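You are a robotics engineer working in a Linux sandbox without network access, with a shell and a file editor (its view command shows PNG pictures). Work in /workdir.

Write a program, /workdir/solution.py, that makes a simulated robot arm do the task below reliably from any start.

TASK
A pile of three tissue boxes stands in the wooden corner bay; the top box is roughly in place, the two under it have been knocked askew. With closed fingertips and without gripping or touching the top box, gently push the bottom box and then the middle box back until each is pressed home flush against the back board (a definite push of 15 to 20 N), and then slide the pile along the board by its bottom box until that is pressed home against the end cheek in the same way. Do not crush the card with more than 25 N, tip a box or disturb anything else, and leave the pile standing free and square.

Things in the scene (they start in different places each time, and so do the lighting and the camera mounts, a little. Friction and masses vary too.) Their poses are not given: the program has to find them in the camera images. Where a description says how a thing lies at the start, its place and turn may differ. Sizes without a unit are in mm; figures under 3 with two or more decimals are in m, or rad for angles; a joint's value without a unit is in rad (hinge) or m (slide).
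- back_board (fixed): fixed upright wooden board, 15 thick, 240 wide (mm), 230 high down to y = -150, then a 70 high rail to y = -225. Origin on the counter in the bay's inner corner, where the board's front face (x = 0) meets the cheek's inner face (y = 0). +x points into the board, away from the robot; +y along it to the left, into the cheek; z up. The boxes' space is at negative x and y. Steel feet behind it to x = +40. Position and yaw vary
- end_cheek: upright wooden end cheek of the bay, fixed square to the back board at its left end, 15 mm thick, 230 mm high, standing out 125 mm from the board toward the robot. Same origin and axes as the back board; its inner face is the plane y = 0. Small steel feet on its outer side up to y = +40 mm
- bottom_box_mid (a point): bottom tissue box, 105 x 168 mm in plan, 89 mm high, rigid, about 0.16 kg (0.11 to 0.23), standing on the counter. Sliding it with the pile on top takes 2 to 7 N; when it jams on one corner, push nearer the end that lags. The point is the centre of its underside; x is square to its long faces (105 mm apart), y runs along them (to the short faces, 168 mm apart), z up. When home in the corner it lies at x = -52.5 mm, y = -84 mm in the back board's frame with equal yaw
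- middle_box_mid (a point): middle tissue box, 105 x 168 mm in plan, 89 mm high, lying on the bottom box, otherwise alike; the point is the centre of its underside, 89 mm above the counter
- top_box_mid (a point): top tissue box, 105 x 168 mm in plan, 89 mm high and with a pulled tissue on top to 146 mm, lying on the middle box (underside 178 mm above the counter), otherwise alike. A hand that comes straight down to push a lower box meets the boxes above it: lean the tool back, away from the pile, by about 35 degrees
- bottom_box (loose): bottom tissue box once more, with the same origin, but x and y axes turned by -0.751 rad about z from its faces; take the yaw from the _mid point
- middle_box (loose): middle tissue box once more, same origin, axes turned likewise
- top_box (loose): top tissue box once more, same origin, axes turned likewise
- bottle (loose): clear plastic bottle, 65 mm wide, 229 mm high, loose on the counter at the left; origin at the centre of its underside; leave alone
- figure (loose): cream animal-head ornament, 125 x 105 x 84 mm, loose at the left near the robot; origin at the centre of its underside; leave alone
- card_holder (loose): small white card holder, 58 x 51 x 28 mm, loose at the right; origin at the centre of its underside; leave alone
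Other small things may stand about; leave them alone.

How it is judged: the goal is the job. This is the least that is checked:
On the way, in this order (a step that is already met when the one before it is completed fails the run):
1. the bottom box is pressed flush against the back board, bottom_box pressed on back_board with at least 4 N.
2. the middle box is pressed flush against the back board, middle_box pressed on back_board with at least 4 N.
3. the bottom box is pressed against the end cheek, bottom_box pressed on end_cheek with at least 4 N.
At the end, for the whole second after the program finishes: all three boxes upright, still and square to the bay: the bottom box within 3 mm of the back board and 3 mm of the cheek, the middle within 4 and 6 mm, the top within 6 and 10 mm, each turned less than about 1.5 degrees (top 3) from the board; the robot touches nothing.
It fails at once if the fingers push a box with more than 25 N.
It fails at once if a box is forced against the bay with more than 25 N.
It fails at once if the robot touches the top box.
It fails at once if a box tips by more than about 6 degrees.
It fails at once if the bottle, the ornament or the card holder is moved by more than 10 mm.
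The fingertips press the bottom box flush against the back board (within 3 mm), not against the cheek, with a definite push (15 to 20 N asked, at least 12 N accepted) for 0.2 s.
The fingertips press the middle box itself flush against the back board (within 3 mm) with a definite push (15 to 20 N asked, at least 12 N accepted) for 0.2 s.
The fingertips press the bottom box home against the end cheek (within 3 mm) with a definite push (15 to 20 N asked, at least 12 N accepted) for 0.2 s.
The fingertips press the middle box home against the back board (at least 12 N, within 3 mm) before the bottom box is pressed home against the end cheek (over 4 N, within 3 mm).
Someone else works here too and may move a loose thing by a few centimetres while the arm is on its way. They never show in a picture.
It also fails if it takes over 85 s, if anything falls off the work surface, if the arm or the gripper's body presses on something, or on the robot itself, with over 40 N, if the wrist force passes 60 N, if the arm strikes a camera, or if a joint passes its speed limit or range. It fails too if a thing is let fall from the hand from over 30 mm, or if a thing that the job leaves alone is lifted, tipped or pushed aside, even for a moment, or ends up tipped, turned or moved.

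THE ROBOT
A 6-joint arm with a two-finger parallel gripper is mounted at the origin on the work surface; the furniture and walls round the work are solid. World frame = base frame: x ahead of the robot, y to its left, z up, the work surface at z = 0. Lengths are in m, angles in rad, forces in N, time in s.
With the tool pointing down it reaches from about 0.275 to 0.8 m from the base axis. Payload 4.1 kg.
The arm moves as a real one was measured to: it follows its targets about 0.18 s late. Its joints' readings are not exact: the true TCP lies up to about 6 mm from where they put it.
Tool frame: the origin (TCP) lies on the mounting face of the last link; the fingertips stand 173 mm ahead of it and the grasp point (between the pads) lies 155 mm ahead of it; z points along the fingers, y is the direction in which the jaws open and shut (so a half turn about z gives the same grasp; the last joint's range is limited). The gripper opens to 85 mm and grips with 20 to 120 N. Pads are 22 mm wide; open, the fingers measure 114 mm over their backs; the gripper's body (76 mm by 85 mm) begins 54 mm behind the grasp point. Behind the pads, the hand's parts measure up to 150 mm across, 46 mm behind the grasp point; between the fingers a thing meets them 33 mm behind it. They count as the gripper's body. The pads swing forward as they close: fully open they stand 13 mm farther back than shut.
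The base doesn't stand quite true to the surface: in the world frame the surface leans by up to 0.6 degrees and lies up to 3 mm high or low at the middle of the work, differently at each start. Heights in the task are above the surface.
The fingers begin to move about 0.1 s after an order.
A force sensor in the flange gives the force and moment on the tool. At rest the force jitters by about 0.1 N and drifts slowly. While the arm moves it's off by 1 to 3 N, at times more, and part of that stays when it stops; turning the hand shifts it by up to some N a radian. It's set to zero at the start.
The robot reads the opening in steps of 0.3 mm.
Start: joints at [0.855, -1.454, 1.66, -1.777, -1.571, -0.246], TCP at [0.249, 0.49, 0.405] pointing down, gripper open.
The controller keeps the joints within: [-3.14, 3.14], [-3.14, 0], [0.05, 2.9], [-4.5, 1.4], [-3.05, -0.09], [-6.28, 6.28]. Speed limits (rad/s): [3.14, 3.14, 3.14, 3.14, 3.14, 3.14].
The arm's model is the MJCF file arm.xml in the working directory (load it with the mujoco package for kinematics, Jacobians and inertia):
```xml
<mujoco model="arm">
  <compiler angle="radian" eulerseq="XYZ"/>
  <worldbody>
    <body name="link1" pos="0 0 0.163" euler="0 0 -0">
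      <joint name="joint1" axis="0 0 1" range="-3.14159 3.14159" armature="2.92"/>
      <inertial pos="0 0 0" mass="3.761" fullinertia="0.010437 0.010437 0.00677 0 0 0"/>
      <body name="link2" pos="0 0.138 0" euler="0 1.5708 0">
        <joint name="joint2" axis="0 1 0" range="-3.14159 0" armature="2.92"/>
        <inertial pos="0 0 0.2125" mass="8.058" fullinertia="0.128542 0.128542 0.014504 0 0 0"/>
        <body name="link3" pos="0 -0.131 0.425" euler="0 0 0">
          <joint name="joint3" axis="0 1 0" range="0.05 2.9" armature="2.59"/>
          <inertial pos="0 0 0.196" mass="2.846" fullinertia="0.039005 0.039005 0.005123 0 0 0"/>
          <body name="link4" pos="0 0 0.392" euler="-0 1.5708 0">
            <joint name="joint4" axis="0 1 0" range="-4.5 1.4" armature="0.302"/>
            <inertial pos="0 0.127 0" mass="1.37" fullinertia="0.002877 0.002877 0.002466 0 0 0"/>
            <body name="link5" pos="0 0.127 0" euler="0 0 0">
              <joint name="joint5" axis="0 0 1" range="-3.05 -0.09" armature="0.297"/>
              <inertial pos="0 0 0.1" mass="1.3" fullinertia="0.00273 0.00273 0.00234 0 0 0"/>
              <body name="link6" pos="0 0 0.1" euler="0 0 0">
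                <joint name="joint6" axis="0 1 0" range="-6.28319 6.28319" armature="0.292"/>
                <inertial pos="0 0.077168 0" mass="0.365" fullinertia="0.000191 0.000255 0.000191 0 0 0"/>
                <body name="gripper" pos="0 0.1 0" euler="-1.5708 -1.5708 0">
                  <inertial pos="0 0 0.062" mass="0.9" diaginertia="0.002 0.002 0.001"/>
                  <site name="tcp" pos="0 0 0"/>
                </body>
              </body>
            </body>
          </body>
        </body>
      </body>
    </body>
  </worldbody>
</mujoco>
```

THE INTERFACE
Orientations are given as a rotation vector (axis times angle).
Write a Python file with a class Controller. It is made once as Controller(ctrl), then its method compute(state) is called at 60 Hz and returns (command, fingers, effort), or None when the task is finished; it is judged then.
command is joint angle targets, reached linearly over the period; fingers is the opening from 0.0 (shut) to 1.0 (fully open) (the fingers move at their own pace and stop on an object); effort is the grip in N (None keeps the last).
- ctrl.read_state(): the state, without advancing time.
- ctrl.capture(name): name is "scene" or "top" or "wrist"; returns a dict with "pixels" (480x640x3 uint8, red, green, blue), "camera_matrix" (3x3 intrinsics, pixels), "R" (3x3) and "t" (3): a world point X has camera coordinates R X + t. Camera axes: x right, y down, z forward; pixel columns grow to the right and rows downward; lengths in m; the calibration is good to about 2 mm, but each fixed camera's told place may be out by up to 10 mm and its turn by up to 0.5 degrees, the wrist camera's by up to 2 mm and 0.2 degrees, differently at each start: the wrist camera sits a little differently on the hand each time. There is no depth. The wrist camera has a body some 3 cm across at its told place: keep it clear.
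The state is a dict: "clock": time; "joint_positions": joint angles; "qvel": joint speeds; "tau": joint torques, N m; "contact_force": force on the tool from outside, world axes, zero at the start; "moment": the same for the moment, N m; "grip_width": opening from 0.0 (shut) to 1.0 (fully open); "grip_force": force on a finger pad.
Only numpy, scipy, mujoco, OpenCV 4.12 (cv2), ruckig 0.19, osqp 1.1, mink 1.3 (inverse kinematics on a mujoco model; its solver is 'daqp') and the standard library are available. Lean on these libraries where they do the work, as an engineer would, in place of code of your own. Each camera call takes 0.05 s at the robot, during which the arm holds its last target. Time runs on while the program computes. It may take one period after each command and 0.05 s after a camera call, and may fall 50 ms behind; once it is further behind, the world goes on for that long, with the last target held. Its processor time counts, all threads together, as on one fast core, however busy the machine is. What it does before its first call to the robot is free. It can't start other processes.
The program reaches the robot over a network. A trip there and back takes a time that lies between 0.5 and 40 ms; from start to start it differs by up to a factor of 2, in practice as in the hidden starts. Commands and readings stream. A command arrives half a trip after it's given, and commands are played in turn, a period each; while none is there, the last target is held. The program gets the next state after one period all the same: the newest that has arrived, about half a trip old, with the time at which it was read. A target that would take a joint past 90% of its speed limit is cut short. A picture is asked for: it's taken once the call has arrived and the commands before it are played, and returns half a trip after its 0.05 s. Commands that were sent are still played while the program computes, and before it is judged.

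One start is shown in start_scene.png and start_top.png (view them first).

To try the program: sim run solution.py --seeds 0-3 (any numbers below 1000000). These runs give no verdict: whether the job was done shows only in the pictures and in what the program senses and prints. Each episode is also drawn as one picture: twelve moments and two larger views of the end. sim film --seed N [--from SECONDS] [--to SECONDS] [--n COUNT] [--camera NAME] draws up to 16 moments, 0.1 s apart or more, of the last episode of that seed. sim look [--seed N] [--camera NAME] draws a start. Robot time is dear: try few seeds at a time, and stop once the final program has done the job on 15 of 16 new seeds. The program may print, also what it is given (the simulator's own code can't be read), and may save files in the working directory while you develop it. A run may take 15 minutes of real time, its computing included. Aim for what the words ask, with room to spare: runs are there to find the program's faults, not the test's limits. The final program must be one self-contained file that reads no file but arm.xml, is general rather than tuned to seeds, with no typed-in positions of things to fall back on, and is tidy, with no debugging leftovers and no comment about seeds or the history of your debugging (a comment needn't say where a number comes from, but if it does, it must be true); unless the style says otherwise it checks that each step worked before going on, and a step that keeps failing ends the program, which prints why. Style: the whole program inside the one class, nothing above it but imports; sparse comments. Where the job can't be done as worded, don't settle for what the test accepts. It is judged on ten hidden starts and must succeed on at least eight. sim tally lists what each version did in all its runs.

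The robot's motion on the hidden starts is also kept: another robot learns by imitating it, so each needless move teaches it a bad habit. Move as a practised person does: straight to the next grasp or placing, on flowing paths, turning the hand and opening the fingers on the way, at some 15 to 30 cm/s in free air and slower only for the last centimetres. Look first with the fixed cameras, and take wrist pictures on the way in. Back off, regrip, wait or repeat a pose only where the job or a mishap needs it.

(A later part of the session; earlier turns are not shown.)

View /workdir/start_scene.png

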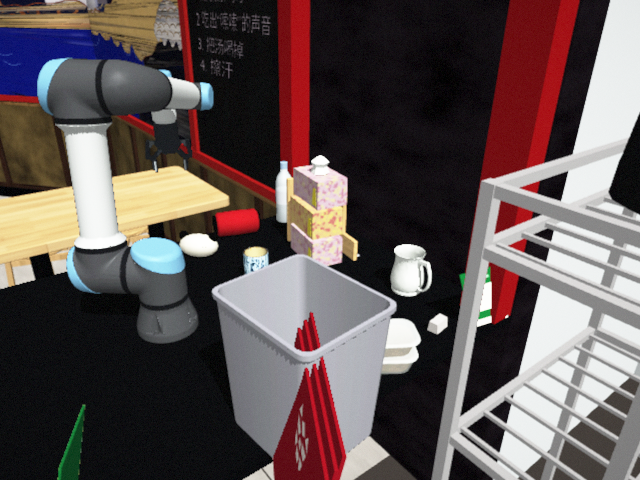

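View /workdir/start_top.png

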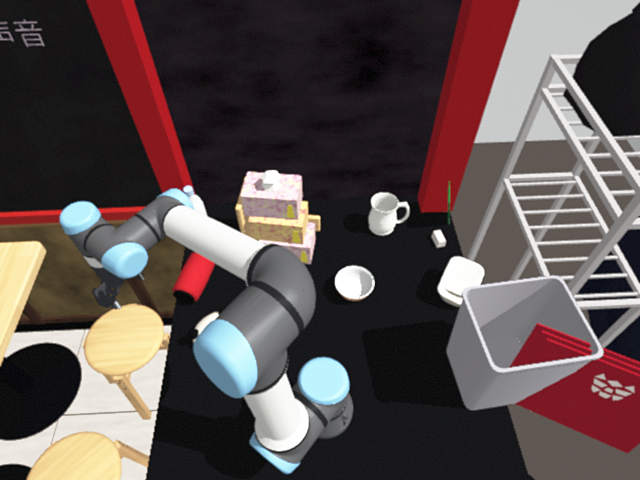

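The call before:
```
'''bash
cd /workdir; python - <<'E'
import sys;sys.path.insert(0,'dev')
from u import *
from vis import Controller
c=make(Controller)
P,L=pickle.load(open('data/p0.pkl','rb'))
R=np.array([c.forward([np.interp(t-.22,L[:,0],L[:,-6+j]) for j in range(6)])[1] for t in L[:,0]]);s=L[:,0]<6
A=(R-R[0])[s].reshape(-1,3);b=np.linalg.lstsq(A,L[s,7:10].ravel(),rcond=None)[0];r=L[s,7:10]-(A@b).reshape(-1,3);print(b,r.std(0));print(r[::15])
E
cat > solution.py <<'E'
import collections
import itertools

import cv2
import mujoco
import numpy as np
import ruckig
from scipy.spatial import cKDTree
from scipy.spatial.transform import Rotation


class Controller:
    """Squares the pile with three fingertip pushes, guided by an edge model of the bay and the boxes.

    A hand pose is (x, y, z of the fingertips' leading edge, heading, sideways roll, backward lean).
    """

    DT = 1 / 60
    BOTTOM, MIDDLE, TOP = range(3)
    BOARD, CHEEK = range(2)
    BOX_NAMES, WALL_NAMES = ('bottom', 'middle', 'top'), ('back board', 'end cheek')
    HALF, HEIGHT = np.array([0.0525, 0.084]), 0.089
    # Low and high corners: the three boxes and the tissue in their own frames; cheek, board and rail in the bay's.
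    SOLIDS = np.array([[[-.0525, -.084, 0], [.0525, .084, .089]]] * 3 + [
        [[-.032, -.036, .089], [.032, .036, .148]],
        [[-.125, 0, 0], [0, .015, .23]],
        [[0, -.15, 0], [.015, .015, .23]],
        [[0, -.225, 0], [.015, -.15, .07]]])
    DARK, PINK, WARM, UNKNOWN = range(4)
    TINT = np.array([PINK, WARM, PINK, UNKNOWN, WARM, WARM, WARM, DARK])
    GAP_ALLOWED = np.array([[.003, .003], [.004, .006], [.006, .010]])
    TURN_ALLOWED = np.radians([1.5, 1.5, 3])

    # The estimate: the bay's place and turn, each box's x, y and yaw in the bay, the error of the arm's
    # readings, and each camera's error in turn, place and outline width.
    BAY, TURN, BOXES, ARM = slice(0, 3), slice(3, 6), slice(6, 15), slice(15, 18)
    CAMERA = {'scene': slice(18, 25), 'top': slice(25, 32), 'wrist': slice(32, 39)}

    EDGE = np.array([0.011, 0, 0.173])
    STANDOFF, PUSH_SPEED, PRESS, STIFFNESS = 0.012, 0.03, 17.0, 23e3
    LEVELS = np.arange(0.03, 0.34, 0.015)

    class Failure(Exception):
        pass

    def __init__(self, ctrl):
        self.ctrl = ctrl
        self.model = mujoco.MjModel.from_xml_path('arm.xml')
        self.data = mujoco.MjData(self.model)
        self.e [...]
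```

View /workdir/m.png

```text
[5.747 0.308 5.396] [0.549 0.585 0.562]
[[ 0.     0.     0.   ]
 [-0.375  0.094 -0.064]
 [-0.463  1.232  0.155]
 [-0.265  0.438 -1.031]
 [ 0.388  0.273 -0.552]
 [-0.814 -0.187 -0.705]
 [-0.757  0.588 -0.177]
 [-0.973  0.542  1.43 ]
 [ 0.421  0.18  -1.778]
 [ 1.099  0.105 -1.477]
 [-0.1    0.313  1.38 ]
 [-0.216 -0.016  0.862]
 [-0.086 -0.183 -0.828]
 [ 0.283  0.176 -0.183]
 [-0.195  0.049  0.14 ]
 [-0.152 -0.166 -0.169]
 [ 0.286  0.462  0.231]
 [-0.566 -0.803 -0.139]
 [-0.145  0.403 -0.39 ]
 [ 0.259  0.155  0.483]
 [ 0.415  0.005  0.167]]
 0.00 s+t   bay 691.2 119.3 0.5 -14.83 | [-30.4 -45.6   5.6] [-28.8 -13.2  -9.2] [  0.3  -7.6   0.4] [0.61 0.78 0.78 0.83]
seed 0 0.33414399800000005
 0.00 plan 0 0 off 45 z 52 roll -15 lean 38 38 yawleft 1.4 clear [14. 15.  8.  7.]
   T 3.2 vmax 0.28 qd 1.16 q3 2.43 cpu 0.012 {'bot': (16, 'pad')}
 0.00 plan 1 0 off -28 z 40 roll -15 lean 38 38 yawleft -5.3 clear [16.  5. 14.  5.]
   T 1.3 vmax 0.15 qd 0.49 q3 2.36 cpu 0.009 {'cheek': (26, 'knuck'), 'bot': (9, 'pad'), 'mid': (11, 'link'), 'top': (20, 'cam')}
 0.00 plan 0 1 off -10 z 40 roll 0 lean 34 38 yawleft 0.0 clear [15. 26. 14. 26.]
   T 2.9 vmax 0.13 qd 1.82 q3 2.47 cpu 0.029 {'mug': (1, 'knuck'), 'bot': (17, 'pad'), 'mid': (9, 'pad'), 'top': (21, 'cam')}
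 0.00 s+t   bay 650.2 270.5 -0.1 2.06 | [-37.6 -58.5  -0.8] [-27.6 -23.2   1.0] [ -0.4  -3.5  -0.1] [0.79 0.75 0.8  0.64]
seed 1 0.25536771999999974
 0.00 plan 0 0 off 28 z 52 roll -15 lean 38 38 yawleft -0.0 clear [18.  4. 14.  5.]
   T 3.0 vmax 0.28 qd 1.44 q3 2.49 cpu 0.008 {'bot': (19, 'pad')}
 0.00 plan 1 0 off 10 z 52 roll -15 lean 42 38 yawleft 0.0 clear [20.  7. 18.  7.]
   T 1.3 vmax 0.15 qd 0.40 q3 2.39 cpu 0.009 {'bot': (9, 'pad'), 'mid': (19, 'pad'), 'top': (20, 'cam')}
 0.00 plan 0 1 off -10 z 52 roll 0 lean 46 38 yawleft 0.0 clear [23. 25. 14. 22.]
   T 2.9 vmax 0.14 qd 2.00 q3 2.46 cpu 0.025 {'bot': (18, 'pad'), 'mid': (9, 'pad'), 'top': (22, 'pad')}
 0.00 s+t   bay 693.3 143.4 0.3 -13.54 | [-33.6 -52.0  -8.8] [-34.6 -17.4  -4.6] [ -0.9  -5.5   0.9] [0.62 0.65 0.75 0.8 ]
seed 2 0.2639233069999998
 0.00 plan 0 0 off -21 z 52 roll -15 lean 34 38 yawleft 0.0 clear [11. 12. 14. 11.]
   T 3.3 vmax 0.28 qd 1.17 q3 2.46 cpu 0.008 {'bot': (14, 'pad'), 'mid': (23, 'cam')}
 0.00 plan 1 0 off 38 z 40 roll 0 lean 38 38 yawleft 3.7 clear [16. 30. 15. 30.]
   T 1.4 vmax 0.17 qd 0.50 q3 2.40 cpu 0.008 {'bot': (9, 'pad'), 'mid': (17, 'link'), 'top': (19, 'cam')}
 0.00 plan 0 1 off -10 z 40 roll 0 lean 42 42 yawleft 0.0 clear [20. 30. 13. 30.]
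   T 2.9 vmax 0.15 qd 2.00 q3 2.44 cpu 0.026 {'mug': (-2, 'body'), 'cheek': (24, 'knuck'), 'bot': (18, 'pad'), 'mid': (9, 'pad'), 'top': (23, 'link')}
 0.00 s+t   bay 628.4 162.8 -0.5 -3.72 | [-42.2 -58.2  -6.6] [-27.4 -22.1  -0.1] [ -1.5  -4.6  -0.1] [0.58 0.7  0.74 0.86]
seed 3 0.29831534199999954
 0.00 plan 0 0 off 7 z 52 roll -15 lean 38 38 yawleft 0.0 clear [17.  6. 14. -4.]
   T 3.2 vmax 0.28 qd 1.63 q3 2.68 cpu 0.010 {'can': (5, 'body'), 'bot': (16, 'pad')}
 0.00 plan 1 0 off 9 z 40 roll -15 lean 42 42 yawleft 0.0 clear [20.  5. 20.  7.]
   T 1.3 vmax 0.15 qd 0.43 q3 2.56 cpu 0.007 {'bot': (9, 'pad'), 'mid': (19, 'pad'), 'top': (20, 'cam')}
 0.00 plan 0 1 off -10 z 40 roll 0 lean 34 42 yawleft 0.0 clear [15. 25. 13. 30.]
   T 2.9 vmax 0.14 qd 1.96 q3 2.60 cpu 0.036 {'mug': (11, 'body'), 'bot': (18, 'pad'), 'mid': (11, 'pad'), 'top': (26, 'link')}
 0.00 s+t   bay 655.7 226.9 -0.0 -13.07 | [-33.0 -59.0  -6.0] [-23.9 -16.6   0.6] [  0.4  -3.7   0.5] [0.73 0.65 0.8  0.77]
seed 4 0.3121291819999996
 0.00 plan 0 0 off 4 z 40 roll -15 lean 34 38 yawleft -0.0 clear [13. 30. 12. 26.]
   T 3.1 vmax 0.26 qd 1.03 q3 2.43 cpu 0.011 {'bot': (17, 'pad'), 'mid': (28, 'cam')}
 0.00 plan 1 0 off 19 z 40 roll 0 lean 38 38 yawleft 1.5 clear [17. 30. 15. 30.]
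   T 1.4 vmax 0.16 qd 0.54 q3 2.40 cpu 0.006 {'bot': (9, 'pad'), 'mid': (17, 'pad'), 'top': (19, 'cam')}
 0.00 plan 0 1 off -10 z 52 roll 0 lean 46 46 yawleft 0.0 clear [23.  3. 20.  5.]
   T 2.9 vmax 0.14 qd 2.00 q3 2.54 cpu 0.030 {'bot': (18, 'pad'), 'mid': (9, 'pad'), 'top': (23, 'link')}
 0.00 s+t   bay 651.0 183.8 -0.3 -9.73 | [-41.6 -59.5  -8.8] [-36.7 -12.3  -3.6] [ -0.1  -2.6   0.3] [0.58 0.66 0.61 0.81]
seed 5 0.2620415559999998
 0.00 plan 0 0 off 0 z 52 roll -15 lean 34 38 yawleft 0.0 clear [14. 14. 14.  7.]
   T 3.1 vmax 0.28 qd 1.28 q3 2.54 cpu 0.010 {'can': (24, 'body'), 'bot': (16, 'pad'), 'mid': (26, 'cam')}
 0.00 plan 1 0 off 30 z 40 roll 0 lean 38 38 yawleft 2.9 clear [16. 30. 15. 30.]
   T 1.4 vmax 0.16 qd 0.57 q3 2.47 cpu 0.007 {'bot': (9, 'pad'), 'mid': (17, 'pad'), 'top': (20, 'cam')}
 0.00 plan 0 1 off -10 z 52 roll 0 lean 42 42 yawleft 0.0 clear [20. 25. 20. 11.]
   T 2.9 vmax 0.15 qd 2.00 q3 2.51 cpu 0.030 {'mug': (28, 'body'), 'cheek': (25, 'knuck'), 'bot': (18, 'pad'), 'mid': (9, 'pad'), 'top': (24, 'cam')}
 0.00 s+t   bay 677.3 166.9 0.4 -7.79 | [-28.4 -53.0  -2.5] [-28.3 -20.9   7.6] [ -1.1  -1.0   0.7] [0.79 0.7  0.76 0.78]
seed 6 0.31800402100000014
 0.00 plan 0 0 off 17 z 52 roll -15 lean 34 38 yawleft -0.0 clear [ 8. 12. 10. 14.]
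   T 3.2 vmax 0.28 qd 1.19 q3 2.45 cpu 0.012 {'bot': (17, 'pad'), 'mid': (18, 'cam')}
 0.00 plan 1 0 off 45 z 40 roll 0 lean 38 38 yawleft 4.9 clear [15. 30. 15. 30.]
   T 1.4 vmax 0.16 qd 0.57 q3 2.42 cpu 0.008 {'bot': (9, 'pad'), 'mid': (12, 'link'), 'top': (20, 'cam')}
 0.00 plan 0 1 off -10 z 40 roll -10 lean 38 38 yawleft 0.0 clear [18. 28. 14. 27.]
   T 2.9 vmax 0.15 qd 1.96 q3 2.43 cpu 0.032 {'mug': (10, 'body'), 'cheek': (24, 'knuck'), 'bot': (18, 'pad'), 'mid': (9, 'pad'), 'top': (23, 'link')}
 0.00 s+t   bay 624.3 261.5 0.2 -10.76 | [-39.4 -50.0   7.5] [-26.6 -19.6  -2.7] [ -1.0  -6.5   0.4] [0.65 0.72 0.68 0.65]
seed 7 0.36690790200000123
 0.00 plan 0 0 off 45 z 40 roll -15 lean 34 38 yawleft 2.4 clear [10. 27. 14. 18.]
   T 3.0 vmax 0.24 qd 0.89 q3 2.40 cpu 0.011 {'bot': (16, 'pad')}
 0.00 plan 1 0 off 7 z 52 roll -15 lean 34 34 yawleft 0.0 clear [11. 19. 11. 18.]
   T 1.4 vmax 0.16 qd 0.86 q3 2.33 cpu 0.006 {'cheek': (29, 'knuck'), 'bot': (9, 'pad'), 'mid': (19, 'pad'), 'top': (19, 'cam')}
 0.00 plan 0 1 off -10 z 52 roll 0 lean 42 42 yawleft 0.0 clear [ 20.   2.  20. -27.]
   T 2.9 vmax 0.14 qd 2.00 q3 2.55 cpu 0.032 {'cheek': (27, 'knuck'), 'bot': (18, 'pad'), 'mid': (9, 'pad'), 'top': (20, 'pad')}
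 0.00 s+t   bay 630.6 209.7 0.1 -0.46 | [-30.3 -60.3  -2.0] [-37.1 -17.8  -3.8] [ -0.7  -7.5   0.0] [0.68 0.63 0.74 0.76]
seed 8 0.3329393180000011
 0.00 plan 0 0 off 24 z 52 roll 0 lean 46 38 yawleft -0.0 clear [12.  2.  8. -6.]
   T 3.1 vmax 0.28 qd 2.00 q3 2.72 cpu 0.012 {'can': (7, 'body'), 'bot': (18, 'pad'), 'mid': (25, 'link')}
 0.00 plan 1 0 off -8 z 30 roll -15 lean 42 42 yawleft -1.1 clear [20.  7. 20.  3.]
   T 1.2 vmax 0.13 qd 0.81 q3 2.54 cpu 0.008 {'bot': (9, 'pad'), 'mid': (12, 'link'), 'top': (20, 'cam')}
 0.00 plan 0 1 off -10 z 52 roll 0 lean 38 38 yawleft 0.0 clear [18. 24. 14. 19.]
   T 2.9 vmax 0.13 qd 1.98 q3 2.58 cpu 0.034 {'mug': (26, 'body'), 'bot': (17, 'pad'), 'mid': (10, 'pad'), 'top': (28, 'link')}
 0.00 s+t   bay 657.5 104.0 0.4 -0.59 | [-31.0 -45.9   8.3] [-37.3 -17.3  -7.9] [ -0.9  -2.4   0.2] [0.72 0.75 0.81 0.85]
seed 9 0.3321801579999999
 0.00 plan 0 0 off 45 z 40 roll -15 lean 34 38 yawleft 4.9 clear [  9. -10.   6. -13.]
   T 3.4 vmax 0.28 qd 1.38 q3 2.58 cpu 0.011 {'bot': (17, 'pad'), 'mid': (25, 'cam')}
 0.00 plan 1 0 off -24 z 52 roll -15 lean 38 46 yawleft -8.3 clear [ 16.  -5.  22. -10.]
   T 1.4 vmax 0.17 qd 0.66 q3 2.51 cpu 0.009 {'can': (11, 'w2'), 'cheek': (27, 'knuck'), 'bot': (9, 'pad'), 'mid': (6, 'link'), 'top': (19, 'cam')}
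 0.00 plan 0 1 off -10 z 40 roll 0 lean 38 38 yawleft 0.0 clear [18. 30. 14. 30.]
   T 2.9 vmax 0.13 qd 1.83 q3 2.55 cpu 0.031 {'mug': (-40, 'body'), 'bin': (29, 'w1'), 'bot': (17, 'pad'), 'mid': (11, 'pad'), 'top': (24, 'pad')}
 0.00 s+t   bay 671.7 100.3 0.3 -12.39 | [-35.2 -65.7   7.8] [-31.6 -12.0  -1.6] [ -0.5  -3.3   0.4] [0.62 0.7  0.79 0.85]
seed 10 0.3795077379999974
 0.00 plan 0 0 off 45 z 52 roll -15 lean 34 38 yawleft 6.4 clear [10.  0. 14.  2.]
   T 3.3 vmax 0.28 qd 1.25 q3 2.52 cpu 0.011 {'bot': (14, 'pad')}
 0.00 plan 1 0 off -3 z 40 roll 0 lean 38 42 yawleft -0.8 clear [17.  2. 20.  4.]
   T 1.3 vmax 0.14 qd 0.72 q3 2.48 cpu 0.012 {'bot': (9, 'pad'), 'mid': (19, 'pad'), 'top': (20, 'cam')}
 0.00 plan 0 1 off -10 z 40 roll -20 lean 26 46 yawleft 0.0 clear [10. 25. 23. 25.]
   T 3.0 vmax 0.14 qd 1.76 q3 2.51 cpu 0.040 {'mug': (10, 'knuck'), 'bot': (18, 'pad'), 'mid': (10, 'pad'), 'top': (26, 'link')}
 0.00 s+t   bay 645.7 134.3 -0.6 -13.94 | [-40.6 -45.6  -7.5] [-26.2 -16.2   3.3] [ -2.4  -6.5   0.6] [0.42 0.42 0.78 0.86]
seed 11 0.6369367320000023
 0.00 plan 0 0 off -6 z 52 roll 0 lean 42 38 yawleft 0.0 clear [16.  8. 14.  2.]
   T 3.2 vmax 0.28 qd 1.77 q3 2.72 cpu 0.012 {'can': (1, 'body'), 'bot': (16, 'pad')}
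 0.00 plan 1 0 off 18 z 40 roll -15 lean 38 38 yawleft 1.6 clear [17. 30. 14. 30.]
   T 1.4 vmax 0.16 qd 0.89 q3 2.54 cpu 0.009 {'bot': (9, 'pad'), 'mid': (18, 'pad'), 'top': (20, 'cam')}
 0.00 plan 0 1 off -10 z 52 roll 0 lean 38 38 yawleft 0.0 clear [18. 11. 14.  5.]
   T 2.9 vmax 0.14 qd 2.00 q3 2.56 cpu 0.032 {'cheek': (24, 'body'), 'bot': (17, 'pad'), 'mid': (10, 'pad'), 'top': (21, 'cam')}
 0.00 s+t   bay 627.8 257.9 -0.1 -11.11 | [-38.6 -65.5  -8.0] [-26.0 -13.9   2.2] [ -1.8  -5.8   0.2] [0.68 0.71 0.65 0.79]
seed 12 0.3032027349999993
 0.00 plan 0 0 off 4 z 40 roll -15 lean 34 38 yawleft 0.0 clear [13. 25. 10. 26.]
   T 3.0 vmax 0.25 qd 1.05 q3 2.48 cpu 0.011 {'bot': (15, 'pad'), 'mid': (29, 'cam')}
 0.00 plan 1 0 off 29 z 40 roll 0 lean 46 46 yawleft 2.8 clear [21. 30. 23. 25.]
   T 1.4 vmax 0.17 qd 0.35 q3 2.47 cpu 0.008 {'bot': (9, 'pad'), 'mid': (16, 'cam'), 'top': (20, 'cam')}
 0.00 plan 0 1 off -10 z 52 roll 0 lean 46 46 yawleft 0.0 clear [ 23.   3.  20. -24.]
   T 2.9 vmax 0.15 qd 2.00 q3 2.65 cpu 0.029 {'bot': (18, 'pad'), 'mid': (11, 'pad')}
 0.00 s+t   bay 704.8 161.2 0.3 -10.20 | [-42.4 -45.6  -9.8] [-24.4 -10.9   6.5] [ -0.8  -5.0   0.4] [0.82 0.73 0.81 0.84]
seed 13 0.3370399599999985
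 0.00 plan 0 0 off -15 z 52 roll 0 lean 34 38 yawleft 0.0 clear [10.  7. 13. 11.]
   T 3.2 vmax 0.28 qd 1.27 q3 2.50 cpu 0.012 {'bot': (15, 'pad')}
 0.00 plan 1 0 off 33 z 40 roll 0 lean 38 38 yawleft 3.5 clear [16. 30. 15. 30.]
   T 1.4 vmax 0.17 qd 0.45 q3 2.39 cpu 0.008 {'bot': (9, 'pad'), 'mid': (16, 'link'), 'top': (20, 'cam')}
 0.00 plan 0 1 off -10 z 40 roll 0 lean 34 38 yawleft 0.0 clear [15. 30. 14. 30.]
   T 2.9 vmax 0.15 qd 1.91 q3 2.37 cpu 0.032 {'mug': (7, 'body'), 'cheek': (24, 'knuck'), 'bot': (17, 'pad'), 'mid': (9, 'pad'), 'top': (23, 'link')}
 0.00 s+t   bay 646.8 214.9 0.3 1.04 | [-35.3 -57.3   6.1] [-30.9 -19.6  -5.5] [ -1.8  -3.3   0.2] [0.64 0.52 0.75 0.82]
seed 14 0.3445197829999991
 0.00 plan 0 0 off 45 z 52 roll -15 lean 34 38 yawleft 2.7 clear [11.  6. 13.  3.]
   T 3.1 vmax 0.28 qd 1.35 q3 2.52 cpu 0.012 {'bot': (17, 'pad')}
 0.00 plan 1 0 off -14 z 40 roll -15 lean 42 46 yawleft -2.6 clear [19.  3. 23.  5.]
   T 1.3 vmax 0.14 qd 0.43 q3 2.48 cpu 0.010 {'bot': (9, 'pad'), 'mid': (17, 'pad'), 'top': (20, 'cam')}
 0.00 plan 0 1 off -10 z 52 roll 0 lean 38 38 yawleft 0.0 clear [18. 21. 14. 17.]
   T 2.9 vmax 0.13 qd 1.93 q3 2.56 cpu 0.033 {'mug': (28, 'body'), 'bot': (17, 'pad'), 'mid': (11, 'pad'), 'top': (28, 'link')}
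 0.00 s+t   bay 669.6 169.0 -0.2 -13.77 | [-34.0 -65.5  -2.4] [-30.5 -12.3   6.9] [  0.2  -2.3   0.3] [0.52 0.69 0.73 0.8 ]
seed 15 0.3212480330000034
 0.00 plan 0 0 off 30 z 52 roll -15 lean 38 38 yawleft 0.0 clear [18. 17. 12.  8.]
   T 3.1 vmax 0.27 qd 1.20 q3 2.47 cpu 0.011 {'bot': (18, 'pad')}
 0.00 plan 1 0 off 37 z 30 roll 15 lean 46 46 yawleft 3.6 clear [21. 18. 23.  9.]
   T 1.4 vmax 0.13 qd 0.96 q3 2.53 cpu 0.008 {'bot': (9, 'pad'), 'mid': (15, 'link'), 'top': (20, 'cam')}
 0.00 plan 0 1 off -10 z 52 roll 0 lean 46 46 yawleft 0.0 clear [23. 21. 20. 17.]
   T 3.0 vmax 0.15 qd 2.00 q3 2.60 cpu 0.034 {'mug': (25, 'knuck'), 'bot': (20, 'pad'), 'mid': (11, 'pad')}
```

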